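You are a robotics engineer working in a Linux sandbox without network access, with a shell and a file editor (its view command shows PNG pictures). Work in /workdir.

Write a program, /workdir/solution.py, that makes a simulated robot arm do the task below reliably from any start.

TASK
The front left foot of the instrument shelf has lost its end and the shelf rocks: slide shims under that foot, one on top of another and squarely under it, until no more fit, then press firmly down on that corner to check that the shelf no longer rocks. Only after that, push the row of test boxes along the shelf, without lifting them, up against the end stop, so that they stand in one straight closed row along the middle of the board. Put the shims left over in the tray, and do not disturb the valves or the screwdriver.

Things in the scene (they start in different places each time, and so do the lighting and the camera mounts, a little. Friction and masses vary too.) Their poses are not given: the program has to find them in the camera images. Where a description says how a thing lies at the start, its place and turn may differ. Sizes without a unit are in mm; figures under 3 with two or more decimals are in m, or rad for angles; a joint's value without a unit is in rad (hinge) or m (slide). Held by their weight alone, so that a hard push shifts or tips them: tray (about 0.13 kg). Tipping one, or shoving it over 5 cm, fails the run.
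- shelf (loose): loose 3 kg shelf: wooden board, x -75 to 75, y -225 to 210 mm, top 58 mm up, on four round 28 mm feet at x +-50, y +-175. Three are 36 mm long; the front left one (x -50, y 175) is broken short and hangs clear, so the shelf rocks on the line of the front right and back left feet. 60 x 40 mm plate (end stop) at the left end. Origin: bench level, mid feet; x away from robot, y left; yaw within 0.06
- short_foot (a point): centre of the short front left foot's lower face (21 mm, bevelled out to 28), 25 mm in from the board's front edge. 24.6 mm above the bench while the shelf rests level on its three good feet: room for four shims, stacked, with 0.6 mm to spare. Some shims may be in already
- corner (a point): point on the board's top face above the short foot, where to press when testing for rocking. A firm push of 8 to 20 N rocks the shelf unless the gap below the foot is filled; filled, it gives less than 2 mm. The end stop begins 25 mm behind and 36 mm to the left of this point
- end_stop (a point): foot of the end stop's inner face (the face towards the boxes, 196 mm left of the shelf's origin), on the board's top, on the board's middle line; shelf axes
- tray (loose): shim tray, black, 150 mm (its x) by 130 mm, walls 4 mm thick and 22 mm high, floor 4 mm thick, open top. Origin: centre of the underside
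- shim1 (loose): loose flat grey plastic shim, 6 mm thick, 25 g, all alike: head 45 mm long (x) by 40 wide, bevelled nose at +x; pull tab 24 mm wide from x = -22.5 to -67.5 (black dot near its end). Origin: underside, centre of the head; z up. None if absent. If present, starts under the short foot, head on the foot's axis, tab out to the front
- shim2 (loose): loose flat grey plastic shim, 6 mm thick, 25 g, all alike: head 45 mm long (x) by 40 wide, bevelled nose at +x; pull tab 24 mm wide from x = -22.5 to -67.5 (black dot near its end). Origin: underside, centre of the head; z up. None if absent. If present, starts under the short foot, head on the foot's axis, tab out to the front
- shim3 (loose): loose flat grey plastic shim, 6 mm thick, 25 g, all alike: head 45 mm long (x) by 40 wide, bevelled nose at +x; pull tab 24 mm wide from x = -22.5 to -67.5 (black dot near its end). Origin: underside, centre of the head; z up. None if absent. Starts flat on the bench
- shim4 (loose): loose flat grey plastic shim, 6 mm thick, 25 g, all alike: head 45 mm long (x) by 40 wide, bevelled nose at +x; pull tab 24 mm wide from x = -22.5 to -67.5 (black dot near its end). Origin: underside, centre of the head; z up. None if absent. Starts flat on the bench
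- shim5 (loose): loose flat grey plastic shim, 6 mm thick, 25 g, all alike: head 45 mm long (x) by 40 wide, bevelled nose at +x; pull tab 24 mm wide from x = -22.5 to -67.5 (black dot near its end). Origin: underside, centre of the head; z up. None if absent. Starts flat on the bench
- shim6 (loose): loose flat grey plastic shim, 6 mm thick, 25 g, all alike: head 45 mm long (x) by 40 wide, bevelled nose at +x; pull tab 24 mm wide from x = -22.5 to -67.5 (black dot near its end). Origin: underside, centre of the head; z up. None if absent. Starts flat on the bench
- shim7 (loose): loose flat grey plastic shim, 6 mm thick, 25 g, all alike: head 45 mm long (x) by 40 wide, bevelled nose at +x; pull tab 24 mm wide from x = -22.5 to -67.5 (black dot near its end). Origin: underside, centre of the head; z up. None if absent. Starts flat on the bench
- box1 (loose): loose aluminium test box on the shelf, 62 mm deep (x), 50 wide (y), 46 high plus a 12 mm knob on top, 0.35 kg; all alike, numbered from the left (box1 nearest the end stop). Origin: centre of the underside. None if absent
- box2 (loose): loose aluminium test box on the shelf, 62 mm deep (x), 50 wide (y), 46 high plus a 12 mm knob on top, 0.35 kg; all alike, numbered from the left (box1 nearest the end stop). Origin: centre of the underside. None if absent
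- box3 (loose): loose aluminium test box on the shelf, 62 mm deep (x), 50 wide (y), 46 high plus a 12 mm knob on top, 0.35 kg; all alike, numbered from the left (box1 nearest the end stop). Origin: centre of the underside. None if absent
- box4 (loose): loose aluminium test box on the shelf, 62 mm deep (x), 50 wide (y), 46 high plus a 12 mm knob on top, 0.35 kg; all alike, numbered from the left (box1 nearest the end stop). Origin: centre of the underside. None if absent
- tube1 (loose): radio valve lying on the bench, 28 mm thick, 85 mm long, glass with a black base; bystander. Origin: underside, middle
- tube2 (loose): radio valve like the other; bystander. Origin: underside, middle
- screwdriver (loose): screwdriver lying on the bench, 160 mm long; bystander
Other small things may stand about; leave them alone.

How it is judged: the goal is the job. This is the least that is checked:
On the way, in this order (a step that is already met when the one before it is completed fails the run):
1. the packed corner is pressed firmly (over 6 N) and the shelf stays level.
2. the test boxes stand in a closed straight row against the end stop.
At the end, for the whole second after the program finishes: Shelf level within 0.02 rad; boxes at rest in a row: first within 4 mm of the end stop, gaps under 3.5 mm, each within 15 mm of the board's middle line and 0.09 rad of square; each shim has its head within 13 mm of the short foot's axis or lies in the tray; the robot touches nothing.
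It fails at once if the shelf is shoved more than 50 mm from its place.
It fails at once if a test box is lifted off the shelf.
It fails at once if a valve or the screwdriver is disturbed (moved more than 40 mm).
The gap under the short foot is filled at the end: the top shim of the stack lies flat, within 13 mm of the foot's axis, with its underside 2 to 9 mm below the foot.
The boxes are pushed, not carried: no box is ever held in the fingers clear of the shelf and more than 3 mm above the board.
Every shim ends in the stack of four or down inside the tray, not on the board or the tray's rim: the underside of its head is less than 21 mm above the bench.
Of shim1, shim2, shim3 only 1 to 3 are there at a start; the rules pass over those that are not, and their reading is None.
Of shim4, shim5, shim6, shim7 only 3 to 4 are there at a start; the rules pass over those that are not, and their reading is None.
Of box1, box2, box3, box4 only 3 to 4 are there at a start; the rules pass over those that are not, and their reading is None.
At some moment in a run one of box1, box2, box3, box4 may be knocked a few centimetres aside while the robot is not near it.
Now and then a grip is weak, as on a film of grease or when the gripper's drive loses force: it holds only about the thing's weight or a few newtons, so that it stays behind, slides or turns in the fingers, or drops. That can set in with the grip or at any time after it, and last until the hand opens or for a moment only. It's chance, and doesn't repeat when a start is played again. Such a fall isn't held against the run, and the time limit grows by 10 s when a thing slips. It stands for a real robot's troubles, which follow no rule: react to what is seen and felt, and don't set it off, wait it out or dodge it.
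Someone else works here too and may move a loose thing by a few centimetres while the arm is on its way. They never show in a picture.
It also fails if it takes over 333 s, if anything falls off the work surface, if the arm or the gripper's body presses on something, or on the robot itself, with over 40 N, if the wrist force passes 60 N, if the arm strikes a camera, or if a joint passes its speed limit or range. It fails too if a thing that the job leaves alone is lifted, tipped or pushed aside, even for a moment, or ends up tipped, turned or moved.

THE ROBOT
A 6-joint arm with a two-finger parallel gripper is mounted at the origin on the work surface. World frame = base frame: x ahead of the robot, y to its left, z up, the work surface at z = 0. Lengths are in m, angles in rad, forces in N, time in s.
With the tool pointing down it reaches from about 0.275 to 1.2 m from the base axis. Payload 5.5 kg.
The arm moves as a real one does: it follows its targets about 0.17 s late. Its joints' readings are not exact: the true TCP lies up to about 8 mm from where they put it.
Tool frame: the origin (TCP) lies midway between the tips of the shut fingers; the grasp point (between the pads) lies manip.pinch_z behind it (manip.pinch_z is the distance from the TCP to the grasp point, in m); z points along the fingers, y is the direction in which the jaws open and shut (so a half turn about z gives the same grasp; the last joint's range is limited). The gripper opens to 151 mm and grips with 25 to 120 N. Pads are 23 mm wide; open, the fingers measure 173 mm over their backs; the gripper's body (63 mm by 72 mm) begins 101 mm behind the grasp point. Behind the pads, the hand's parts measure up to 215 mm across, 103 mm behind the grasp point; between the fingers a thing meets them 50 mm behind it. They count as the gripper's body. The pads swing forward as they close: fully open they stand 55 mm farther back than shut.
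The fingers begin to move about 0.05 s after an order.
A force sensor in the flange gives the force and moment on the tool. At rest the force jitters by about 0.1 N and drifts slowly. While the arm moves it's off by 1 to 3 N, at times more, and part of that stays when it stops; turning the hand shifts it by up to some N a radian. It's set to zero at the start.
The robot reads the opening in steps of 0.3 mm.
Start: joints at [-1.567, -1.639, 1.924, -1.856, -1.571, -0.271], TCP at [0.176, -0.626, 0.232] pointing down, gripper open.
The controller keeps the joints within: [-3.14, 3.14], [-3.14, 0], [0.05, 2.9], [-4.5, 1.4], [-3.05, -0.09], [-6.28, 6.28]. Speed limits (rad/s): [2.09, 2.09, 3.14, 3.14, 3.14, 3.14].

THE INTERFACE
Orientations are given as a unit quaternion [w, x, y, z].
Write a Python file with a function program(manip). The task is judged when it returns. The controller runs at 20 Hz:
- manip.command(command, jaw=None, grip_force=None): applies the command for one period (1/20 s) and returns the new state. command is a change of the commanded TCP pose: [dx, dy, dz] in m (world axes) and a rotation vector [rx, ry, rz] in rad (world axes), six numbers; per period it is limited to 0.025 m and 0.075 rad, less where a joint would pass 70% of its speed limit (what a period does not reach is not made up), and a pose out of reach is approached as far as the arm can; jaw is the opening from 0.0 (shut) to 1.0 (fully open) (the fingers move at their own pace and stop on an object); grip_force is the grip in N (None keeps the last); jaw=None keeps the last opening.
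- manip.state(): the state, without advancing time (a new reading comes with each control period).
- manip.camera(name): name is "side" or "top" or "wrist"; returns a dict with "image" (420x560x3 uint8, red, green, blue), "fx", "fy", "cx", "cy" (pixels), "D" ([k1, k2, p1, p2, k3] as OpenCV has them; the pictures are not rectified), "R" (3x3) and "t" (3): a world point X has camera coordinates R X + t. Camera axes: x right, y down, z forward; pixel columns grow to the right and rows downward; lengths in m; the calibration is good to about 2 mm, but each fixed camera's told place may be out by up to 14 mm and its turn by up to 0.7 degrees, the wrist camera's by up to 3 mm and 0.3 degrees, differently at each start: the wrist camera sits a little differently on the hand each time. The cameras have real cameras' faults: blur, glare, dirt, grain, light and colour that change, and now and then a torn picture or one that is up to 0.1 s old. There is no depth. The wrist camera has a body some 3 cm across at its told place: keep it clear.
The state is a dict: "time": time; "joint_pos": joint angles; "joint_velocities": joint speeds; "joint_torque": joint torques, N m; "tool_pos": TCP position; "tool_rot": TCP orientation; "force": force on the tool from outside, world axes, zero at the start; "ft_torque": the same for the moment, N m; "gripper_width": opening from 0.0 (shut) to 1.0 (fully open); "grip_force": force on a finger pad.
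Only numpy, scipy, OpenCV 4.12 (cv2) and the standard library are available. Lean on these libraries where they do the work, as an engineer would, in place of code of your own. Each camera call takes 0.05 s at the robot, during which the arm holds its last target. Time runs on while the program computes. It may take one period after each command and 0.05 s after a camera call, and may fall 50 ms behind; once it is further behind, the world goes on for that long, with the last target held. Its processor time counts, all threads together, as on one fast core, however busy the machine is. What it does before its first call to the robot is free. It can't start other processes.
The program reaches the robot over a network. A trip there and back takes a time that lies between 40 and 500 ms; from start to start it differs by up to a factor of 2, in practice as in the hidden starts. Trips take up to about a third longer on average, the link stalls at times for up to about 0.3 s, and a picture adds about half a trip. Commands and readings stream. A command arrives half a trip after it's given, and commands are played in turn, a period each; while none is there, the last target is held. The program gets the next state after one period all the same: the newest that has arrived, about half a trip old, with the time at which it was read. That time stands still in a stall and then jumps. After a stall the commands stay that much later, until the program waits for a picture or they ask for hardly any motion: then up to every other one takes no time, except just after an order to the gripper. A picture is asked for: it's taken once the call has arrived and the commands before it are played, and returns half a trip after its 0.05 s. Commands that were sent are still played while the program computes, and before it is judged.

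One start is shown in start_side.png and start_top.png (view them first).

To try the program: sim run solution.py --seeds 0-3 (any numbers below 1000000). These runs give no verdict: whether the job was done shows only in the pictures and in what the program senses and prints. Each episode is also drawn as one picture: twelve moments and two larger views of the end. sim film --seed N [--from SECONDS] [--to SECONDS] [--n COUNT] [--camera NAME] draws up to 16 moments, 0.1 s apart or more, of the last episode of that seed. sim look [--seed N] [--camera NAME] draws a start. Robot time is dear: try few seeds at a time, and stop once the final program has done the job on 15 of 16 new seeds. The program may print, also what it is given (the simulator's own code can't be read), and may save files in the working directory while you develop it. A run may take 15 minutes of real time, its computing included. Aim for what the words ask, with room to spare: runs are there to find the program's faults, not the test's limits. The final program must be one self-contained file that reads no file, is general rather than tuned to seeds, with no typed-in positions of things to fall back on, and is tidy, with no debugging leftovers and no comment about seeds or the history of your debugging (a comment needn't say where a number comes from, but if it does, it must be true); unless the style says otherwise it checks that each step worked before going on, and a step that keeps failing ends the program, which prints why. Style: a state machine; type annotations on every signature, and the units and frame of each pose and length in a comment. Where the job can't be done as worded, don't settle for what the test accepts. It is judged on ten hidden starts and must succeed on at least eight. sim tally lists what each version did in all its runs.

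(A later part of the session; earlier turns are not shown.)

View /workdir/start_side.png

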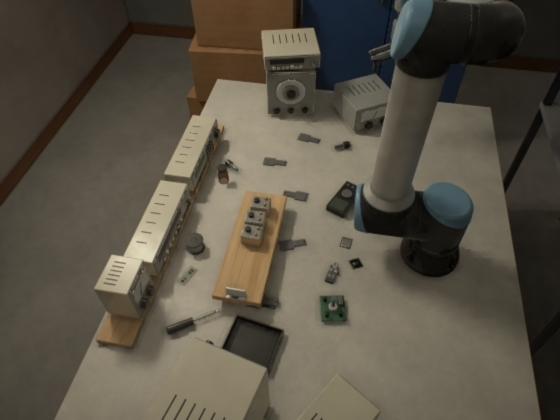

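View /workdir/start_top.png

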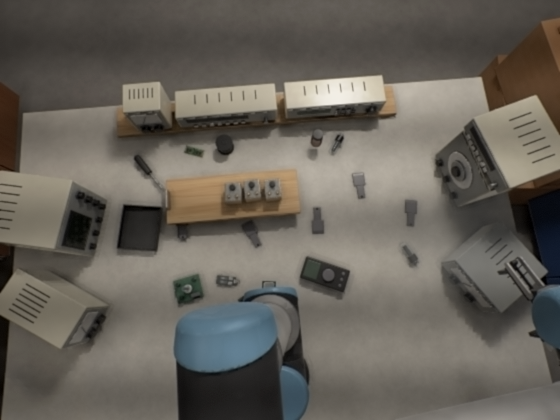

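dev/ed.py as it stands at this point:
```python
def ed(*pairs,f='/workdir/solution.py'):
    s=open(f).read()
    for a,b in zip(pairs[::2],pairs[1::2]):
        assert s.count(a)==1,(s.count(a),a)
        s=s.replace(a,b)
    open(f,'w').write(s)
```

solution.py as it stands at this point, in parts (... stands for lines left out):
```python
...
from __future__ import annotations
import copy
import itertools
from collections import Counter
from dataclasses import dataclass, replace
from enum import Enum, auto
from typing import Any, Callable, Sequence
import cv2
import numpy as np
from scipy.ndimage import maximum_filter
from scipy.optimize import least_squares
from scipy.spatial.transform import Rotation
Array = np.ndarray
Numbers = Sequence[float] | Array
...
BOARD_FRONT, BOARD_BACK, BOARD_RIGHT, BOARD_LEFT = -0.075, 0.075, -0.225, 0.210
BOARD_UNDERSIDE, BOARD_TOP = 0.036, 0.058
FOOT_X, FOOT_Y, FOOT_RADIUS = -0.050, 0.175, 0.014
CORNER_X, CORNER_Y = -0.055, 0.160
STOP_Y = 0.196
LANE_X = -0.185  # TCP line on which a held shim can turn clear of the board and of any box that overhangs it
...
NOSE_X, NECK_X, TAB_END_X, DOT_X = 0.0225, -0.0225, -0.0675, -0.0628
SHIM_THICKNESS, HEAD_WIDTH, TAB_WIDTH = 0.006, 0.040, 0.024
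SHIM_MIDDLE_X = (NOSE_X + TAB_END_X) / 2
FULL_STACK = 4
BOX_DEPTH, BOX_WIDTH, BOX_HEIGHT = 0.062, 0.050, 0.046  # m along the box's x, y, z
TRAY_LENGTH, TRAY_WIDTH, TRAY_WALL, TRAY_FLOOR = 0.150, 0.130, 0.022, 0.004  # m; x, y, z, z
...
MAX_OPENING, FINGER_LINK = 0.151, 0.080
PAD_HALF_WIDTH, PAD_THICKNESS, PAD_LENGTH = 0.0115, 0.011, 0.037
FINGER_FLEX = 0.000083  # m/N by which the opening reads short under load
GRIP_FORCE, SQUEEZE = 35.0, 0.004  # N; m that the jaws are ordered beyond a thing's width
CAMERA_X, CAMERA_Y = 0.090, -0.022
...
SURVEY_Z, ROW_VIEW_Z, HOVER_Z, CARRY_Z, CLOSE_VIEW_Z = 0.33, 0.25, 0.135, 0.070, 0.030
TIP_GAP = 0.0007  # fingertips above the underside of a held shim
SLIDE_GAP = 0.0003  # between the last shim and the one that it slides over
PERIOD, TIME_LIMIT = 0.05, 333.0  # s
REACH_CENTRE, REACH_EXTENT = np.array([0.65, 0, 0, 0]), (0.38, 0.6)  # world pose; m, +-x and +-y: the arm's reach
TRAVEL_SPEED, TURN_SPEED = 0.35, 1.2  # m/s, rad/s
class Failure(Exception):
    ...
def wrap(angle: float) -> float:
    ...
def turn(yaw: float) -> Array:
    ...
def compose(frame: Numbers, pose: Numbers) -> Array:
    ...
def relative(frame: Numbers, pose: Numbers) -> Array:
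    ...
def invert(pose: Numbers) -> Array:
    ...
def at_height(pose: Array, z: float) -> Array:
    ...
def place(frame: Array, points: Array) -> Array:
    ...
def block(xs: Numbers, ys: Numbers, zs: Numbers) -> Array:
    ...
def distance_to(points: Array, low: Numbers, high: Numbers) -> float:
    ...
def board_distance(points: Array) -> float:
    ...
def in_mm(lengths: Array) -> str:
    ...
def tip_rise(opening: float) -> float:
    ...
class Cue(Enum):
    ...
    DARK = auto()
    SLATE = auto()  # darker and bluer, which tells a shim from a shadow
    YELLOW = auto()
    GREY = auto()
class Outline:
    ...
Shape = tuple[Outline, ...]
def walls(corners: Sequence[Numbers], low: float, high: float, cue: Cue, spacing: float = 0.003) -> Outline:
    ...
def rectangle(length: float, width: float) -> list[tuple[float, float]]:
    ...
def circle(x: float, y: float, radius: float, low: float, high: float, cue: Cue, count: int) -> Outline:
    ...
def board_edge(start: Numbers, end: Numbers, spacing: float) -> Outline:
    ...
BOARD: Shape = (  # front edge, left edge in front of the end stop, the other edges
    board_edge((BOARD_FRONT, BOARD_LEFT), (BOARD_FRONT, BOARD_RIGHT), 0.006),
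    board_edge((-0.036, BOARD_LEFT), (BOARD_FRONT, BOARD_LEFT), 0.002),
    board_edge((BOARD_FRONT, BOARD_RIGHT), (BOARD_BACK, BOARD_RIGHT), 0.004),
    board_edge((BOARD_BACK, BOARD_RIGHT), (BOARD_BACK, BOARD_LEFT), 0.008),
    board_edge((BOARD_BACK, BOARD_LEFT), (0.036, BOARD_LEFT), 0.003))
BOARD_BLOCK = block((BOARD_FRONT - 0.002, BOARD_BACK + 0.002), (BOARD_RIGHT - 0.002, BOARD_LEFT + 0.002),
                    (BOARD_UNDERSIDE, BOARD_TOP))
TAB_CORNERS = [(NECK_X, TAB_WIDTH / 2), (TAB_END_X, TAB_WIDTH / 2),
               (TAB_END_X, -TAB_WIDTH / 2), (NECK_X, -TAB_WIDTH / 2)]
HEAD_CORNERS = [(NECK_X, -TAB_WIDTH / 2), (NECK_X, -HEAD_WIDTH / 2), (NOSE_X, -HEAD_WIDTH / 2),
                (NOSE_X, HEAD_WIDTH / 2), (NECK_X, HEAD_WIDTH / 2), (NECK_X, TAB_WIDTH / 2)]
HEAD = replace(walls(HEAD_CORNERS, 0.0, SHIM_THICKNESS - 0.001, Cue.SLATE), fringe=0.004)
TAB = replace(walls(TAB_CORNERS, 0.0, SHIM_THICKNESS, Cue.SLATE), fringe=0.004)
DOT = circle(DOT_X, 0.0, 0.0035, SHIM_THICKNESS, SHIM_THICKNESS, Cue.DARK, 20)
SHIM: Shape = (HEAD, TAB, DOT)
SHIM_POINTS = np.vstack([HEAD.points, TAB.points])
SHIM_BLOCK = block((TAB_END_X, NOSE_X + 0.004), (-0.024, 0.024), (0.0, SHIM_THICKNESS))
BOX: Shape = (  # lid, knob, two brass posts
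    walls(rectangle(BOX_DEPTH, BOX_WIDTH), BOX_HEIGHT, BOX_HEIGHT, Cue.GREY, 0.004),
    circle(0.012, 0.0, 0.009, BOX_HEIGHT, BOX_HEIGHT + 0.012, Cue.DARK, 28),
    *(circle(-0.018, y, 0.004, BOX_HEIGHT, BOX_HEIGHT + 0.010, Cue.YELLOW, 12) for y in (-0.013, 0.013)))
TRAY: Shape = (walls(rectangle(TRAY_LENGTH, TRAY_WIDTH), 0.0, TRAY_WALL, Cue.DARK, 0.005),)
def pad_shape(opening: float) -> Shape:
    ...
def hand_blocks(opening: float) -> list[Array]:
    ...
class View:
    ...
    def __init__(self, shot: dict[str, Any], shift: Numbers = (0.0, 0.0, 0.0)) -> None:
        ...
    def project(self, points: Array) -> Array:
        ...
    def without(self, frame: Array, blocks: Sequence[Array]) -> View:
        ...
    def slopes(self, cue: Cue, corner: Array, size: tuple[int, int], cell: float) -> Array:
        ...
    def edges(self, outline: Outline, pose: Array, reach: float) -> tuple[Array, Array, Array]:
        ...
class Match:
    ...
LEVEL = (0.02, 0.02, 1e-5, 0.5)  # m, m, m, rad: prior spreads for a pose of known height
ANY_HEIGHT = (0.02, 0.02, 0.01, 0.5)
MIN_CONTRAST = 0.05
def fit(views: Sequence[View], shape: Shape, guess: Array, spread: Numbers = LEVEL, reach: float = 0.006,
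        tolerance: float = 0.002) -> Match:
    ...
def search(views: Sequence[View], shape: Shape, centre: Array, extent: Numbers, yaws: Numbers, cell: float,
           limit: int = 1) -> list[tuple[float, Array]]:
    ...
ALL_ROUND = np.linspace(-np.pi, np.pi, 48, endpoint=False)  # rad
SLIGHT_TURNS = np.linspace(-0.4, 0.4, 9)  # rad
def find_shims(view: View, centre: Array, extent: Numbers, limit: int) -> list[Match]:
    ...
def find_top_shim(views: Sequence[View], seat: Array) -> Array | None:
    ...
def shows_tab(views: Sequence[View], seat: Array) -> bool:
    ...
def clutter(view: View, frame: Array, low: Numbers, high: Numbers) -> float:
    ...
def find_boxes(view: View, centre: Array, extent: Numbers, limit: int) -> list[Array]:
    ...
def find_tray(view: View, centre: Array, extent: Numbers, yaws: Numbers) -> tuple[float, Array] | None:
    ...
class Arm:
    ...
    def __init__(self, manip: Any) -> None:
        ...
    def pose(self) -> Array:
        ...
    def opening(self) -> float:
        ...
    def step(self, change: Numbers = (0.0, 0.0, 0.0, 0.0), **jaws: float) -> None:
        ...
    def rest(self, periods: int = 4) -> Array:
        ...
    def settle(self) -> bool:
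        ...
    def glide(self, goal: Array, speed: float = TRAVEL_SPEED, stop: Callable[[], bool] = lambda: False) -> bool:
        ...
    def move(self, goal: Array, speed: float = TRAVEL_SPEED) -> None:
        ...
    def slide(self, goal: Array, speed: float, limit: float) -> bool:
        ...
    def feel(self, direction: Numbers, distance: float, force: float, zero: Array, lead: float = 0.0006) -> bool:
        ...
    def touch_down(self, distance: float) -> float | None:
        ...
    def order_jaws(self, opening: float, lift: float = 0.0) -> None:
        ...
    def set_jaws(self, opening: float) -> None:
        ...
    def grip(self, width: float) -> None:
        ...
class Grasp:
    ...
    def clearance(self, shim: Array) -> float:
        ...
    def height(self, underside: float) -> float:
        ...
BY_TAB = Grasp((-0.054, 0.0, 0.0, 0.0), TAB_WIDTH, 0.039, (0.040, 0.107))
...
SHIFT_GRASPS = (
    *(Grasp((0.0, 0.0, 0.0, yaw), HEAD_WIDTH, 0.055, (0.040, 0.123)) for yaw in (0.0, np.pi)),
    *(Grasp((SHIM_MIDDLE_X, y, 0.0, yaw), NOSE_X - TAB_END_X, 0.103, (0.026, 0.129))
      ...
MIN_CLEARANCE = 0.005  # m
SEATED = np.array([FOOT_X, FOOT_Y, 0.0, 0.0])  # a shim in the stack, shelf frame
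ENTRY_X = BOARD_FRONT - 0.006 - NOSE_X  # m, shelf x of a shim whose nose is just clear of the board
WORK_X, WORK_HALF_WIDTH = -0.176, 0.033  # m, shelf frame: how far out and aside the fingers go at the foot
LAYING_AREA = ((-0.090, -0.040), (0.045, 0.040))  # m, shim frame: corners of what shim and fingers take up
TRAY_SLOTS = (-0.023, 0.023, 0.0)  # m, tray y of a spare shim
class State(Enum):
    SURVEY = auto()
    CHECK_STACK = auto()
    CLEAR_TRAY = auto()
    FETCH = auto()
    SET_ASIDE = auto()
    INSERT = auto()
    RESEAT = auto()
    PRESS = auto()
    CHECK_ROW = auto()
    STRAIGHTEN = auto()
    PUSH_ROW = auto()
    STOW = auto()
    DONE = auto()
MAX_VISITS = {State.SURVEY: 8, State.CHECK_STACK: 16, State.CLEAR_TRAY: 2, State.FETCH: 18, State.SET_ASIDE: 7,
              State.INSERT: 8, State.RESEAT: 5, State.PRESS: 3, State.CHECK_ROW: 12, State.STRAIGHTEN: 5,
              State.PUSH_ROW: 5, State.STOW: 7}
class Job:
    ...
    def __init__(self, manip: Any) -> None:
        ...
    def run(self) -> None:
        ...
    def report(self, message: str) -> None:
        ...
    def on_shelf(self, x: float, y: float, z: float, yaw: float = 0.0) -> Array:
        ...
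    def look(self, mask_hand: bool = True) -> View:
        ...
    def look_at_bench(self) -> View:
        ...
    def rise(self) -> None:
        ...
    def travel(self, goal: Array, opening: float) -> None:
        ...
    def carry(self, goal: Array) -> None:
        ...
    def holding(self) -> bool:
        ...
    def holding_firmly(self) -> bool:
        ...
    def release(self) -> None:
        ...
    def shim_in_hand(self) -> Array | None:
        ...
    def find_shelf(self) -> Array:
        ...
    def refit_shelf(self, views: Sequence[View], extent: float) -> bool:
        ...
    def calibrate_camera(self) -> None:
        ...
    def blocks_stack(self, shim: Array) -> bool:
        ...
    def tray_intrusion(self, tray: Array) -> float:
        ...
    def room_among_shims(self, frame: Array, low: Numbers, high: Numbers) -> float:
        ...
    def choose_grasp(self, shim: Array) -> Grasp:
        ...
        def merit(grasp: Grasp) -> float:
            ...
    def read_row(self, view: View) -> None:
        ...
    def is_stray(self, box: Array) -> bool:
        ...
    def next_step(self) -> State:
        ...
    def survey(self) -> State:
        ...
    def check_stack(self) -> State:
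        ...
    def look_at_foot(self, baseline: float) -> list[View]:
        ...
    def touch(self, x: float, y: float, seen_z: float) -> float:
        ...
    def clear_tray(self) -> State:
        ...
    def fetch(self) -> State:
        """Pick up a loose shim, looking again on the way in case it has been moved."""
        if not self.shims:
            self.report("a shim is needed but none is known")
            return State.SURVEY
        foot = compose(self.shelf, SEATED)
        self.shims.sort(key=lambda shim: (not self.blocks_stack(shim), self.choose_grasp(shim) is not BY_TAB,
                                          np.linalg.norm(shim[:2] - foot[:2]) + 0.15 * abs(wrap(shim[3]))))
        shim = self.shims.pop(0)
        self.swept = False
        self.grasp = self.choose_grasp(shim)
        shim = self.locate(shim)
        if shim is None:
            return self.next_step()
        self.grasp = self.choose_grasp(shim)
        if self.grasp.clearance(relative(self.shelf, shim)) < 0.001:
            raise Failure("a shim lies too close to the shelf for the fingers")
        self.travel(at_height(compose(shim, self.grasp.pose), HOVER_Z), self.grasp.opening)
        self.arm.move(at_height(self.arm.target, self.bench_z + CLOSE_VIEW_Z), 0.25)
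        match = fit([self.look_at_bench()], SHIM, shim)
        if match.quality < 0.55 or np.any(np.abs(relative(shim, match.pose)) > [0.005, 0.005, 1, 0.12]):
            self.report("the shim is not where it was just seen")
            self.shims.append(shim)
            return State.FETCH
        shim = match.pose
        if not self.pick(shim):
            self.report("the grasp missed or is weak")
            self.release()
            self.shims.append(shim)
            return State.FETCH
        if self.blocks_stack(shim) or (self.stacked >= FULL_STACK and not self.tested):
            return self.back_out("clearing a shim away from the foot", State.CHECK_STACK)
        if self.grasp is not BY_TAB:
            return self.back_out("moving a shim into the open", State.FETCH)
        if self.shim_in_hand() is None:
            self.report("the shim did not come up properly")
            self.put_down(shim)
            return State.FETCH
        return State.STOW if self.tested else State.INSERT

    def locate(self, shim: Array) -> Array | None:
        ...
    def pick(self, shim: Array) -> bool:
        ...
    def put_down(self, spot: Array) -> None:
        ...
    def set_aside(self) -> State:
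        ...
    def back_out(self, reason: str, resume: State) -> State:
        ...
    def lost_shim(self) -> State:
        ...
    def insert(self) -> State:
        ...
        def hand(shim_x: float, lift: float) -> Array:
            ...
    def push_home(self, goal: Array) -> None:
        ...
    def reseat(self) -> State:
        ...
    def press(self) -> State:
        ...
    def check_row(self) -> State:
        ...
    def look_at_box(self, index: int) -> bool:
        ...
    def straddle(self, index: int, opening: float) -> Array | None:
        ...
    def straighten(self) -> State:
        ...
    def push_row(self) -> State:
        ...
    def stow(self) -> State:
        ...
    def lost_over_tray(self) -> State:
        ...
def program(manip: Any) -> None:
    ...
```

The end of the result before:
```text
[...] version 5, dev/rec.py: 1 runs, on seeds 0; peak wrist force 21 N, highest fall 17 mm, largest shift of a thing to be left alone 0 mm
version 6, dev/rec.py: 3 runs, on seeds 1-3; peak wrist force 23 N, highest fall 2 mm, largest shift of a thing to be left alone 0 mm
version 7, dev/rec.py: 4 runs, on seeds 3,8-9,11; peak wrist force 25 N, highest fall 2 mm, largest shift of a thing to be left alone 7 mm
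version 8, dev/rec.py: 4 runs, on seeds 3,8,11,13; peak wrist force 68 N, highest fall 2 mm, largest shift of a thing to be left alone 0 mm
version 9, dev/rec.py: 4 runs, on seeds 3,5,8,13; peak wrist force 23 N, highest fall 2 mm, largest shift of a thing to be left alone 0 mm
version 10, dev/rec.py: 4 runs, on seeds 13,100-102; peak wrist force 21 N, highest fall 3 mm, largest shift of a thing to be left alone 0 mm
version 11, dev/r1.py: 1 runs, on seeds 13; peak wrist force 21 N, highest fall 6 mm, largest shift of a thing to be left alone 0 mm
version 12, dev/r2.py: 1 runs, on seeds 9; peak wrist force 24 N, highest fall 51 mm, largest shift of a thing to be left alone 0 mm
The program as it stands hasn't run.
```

```bash
cd /workdir/dev && python3 - <<'E'
from ed import ed
ed('''        shim = self.locate(shim)
        if shim is None:
            return self.next_step()
''','''        in_the_way, shim = self.blocks_stack(shim), self.locate(shim)
        if shim is None:
            return State.SURVEY if in_the_way else self.next_step()
''')
E
cd /workdir && python3 -m pyflakes solution.py; sim run solution.py --seeds 200-203
```

```text
seed 200: ran (150.56 s, 4.59 s of it while the program computed)
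  peaks (forces smoothed over 0.04 s; joint_speed as a share of its limit): {'wrist_N': 23.57, 'joint_speed': 0.44}
  printed:
       7.5 s  loose shims: 3, boxes: 3, tray found: True
      25.0 s  shims under the foot: 2, the top one's dot off by -3.0, 3.1 mm
      49.4 s  shims under the foot: 3, the top one's dot off by 0.2, 1.8 mm
      80.7 s  shims under the foot: 4, the top one's dot off by -0.7, 1.7 mm
      91.4 s  the corner gives 0.3 mm under 10.7 N
      95.3 s  boxes off the middle by -2.1, 1.4, -1.3 mm, gaps 190.9, 12.9, 13.4 mm, turned 0.04 rad
     110.9 s  boxes off the middle by -3.5, -0.1, -4.3 mm, gaps -1.8, 0.8, 1.0 mm, turned 0.02 rad
     140.3 s  loose shims: 0, boxes: 3, tray found: True
     146.9 s  shims under the foot: 4, the top one's dot off by -0.2, 1.7 mm
     149.0 s  boxes off the middle by -3.8, -0.3, -4.3 mm, gaps -1.8, 0.7, 1.2 mm, turned 0.02 rad
     149.0 s  done
seed 201: ran (214.85 s, 4.96 s of it while the program computed)
  peaks (forces smoothed over 0.04 s; joint_speed as a share of its limit): {'wrist_N': 19.12, 'joint_speed': 0.46}; upsets: ['box3 knocked at 10.1 s']
  printed:
       7.5 s  loose shims: 5, boxes: 4, tray found: True
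      23.8 s  shims under the foot: 2, the top one's dot off by 2.8, 3.7 mm
      46.0 s  shims under the foot: 3, the top one's dot off by -1.0, 0.9 mm
      74.6 s  shims under the foot: 4, the top one's dot off by -1.4, 0.7 mm
      86.2 s  the corner gives 0.2 mm under 10.3 N
      89.9 s  boxes off the middle by -6.0, 3.4, 10.3, 5.1 mm, gaps 126.6, 14.7, 27.8, 0.1 mm, turned 0.07 rad
     122.7 s  boxes off the middle by -0.8, -1.0, -1.2, -1.1 mm, gaps 0.2, 0.2, -0.1, 0.4 mm, turned 0.01 rad
     176.2 s  moving a shim into the open
     205.0 s  loose shims: 0, boxes: 4, tray found: True
     211.4 s  shims under the foot: 4, the top one's dot off by -1.4, 0.4 mm
     213.3 s  boxes off the middle by -0.8, -0.8, -1.1, -1.1 mm, gaps 0.3, 0.1, 0.0, 0.5 mm, turned 0.01 rad
     213.3 s  done
seed 202: ran (210.63 s, 4.76 s of it while the program computed)
  peaks (forces smoothed over 0.04 s; joint_speed as a share of its limit): {'wrist_N': 20.11, 'joint_speed': 0.49}; upsets: ['box1 knocked at 31.6 s']
  printed:
       7.4 s  loose shims: 4, boxes: 3, tray found: True
      18.3 s  shims under the foot: 0, the top one's dot off by 0.0, 0.0 mm
      47.9 s  shims under the foot: 1, the top one's dot off by -0.6, 1.0 mm
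      72.6 s  shims under the foot: 2, the top one's dot off by -1.0, 1.0 mm
      91.0 s  the shim has slipped in the fingers
     101.8 s  shims under the foot: 2, the top one's dot off by 0.7, 0.9 mm
     125.7 s  shims under the foot: 3, the top one's dot off by -0.8, 1.0 mm
     157.2 s  shims under the foot: 4, the top one's dot off by -1.2, 1.0 mm
     165.2 s  the corner gives 0.4 mm under 10.7 N
     168.9 s  boxes off the middle by -18.4, 2.3, -9.5 mm, gaps 71.6, 65.6, 16.9 mm, turned 0.00 rad
     194.3 s  boxes off the middle by -2.0, 1.5, -1.3 mm, gaps -1.9, 0.5, 0.6 mm, turned 0.01 rad
     200.8 s  loose shims: 0, boxes: 2, tray found: True
     207.1 s  shims under the foot: 4, the top one's dot off by -0.9, 1.1 mm
     209.1 s  boxes off the middle by -1.7, 1.3, -1.2 mm, gaps -1.8, 0.4, 0.5 mm, turned 0.01 rad
     209.1 s  done
seed 203: ran (170.27 s, 4.43 s of it while the program computed)
  peaks (forces smoothed over 0.04 s; joint_speed as a share of its limit): {'wrist_N': 22.45, 'joint_speed': 0.5}; upsets: ['box4 knocked at 13.8 s', 'tray was moved 23 mm at 147.6 s']
  printed:
       7.0 s  loose shims: 4, boxes: 4, tray found: True
      19.6 s  shims under the foot: 1, the top one's dot off by -0.9, 4.0 mm
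      41.7 s  shims under the foot: 2, the top one's dot off by -0.9, 1.5 mm
      64.2 s  shims under the foot: 3, the top one's dot off by -1.1, 1.6 mm
      92.9 s  shims under the foot: 4, the top one's dot off by -1.4, 1.4 mm
     100.8 s  the corner gives 0.4 mm under 11.3 N
     104.4 s  boxes off the middle by -1.0, -6.4, 6.8, -37.2 mm, gaps 125.4, 11.0, 18.4, 13.0 mm, turned 0.07 rad
     134.1 s  boxes off the middle by -1.6, -1.3, -1.3, -1.1 mm, gaps -2.2, 0.7, 0.7, 0.8 mm, turned 0.01 rad
     160.7 s  loose shims: 0, boxes: 4, tray found: True
     166.8 s  shims under the foot: 4, the top one's dot off by -0.9, 1.4 mm
     168.7 s  boxes off the middle by -1.3, -1.1, -1.2, -1.2 mm, gaps -2.1, 0.7, 0.7, 0.8 mm, turned 0.01 rad
     168.7 s  done
seed 200 drawn, picture: /workdir/pics/film_30_200.png
seed 201 drawn, picture: /workdir/pics/film_30_201.png
seed 202 drawn, picture: /workdir/pics/film_30_202.png
seed 203 drawn, picture: /workdir/pics/film_30_203.png
4 run
```

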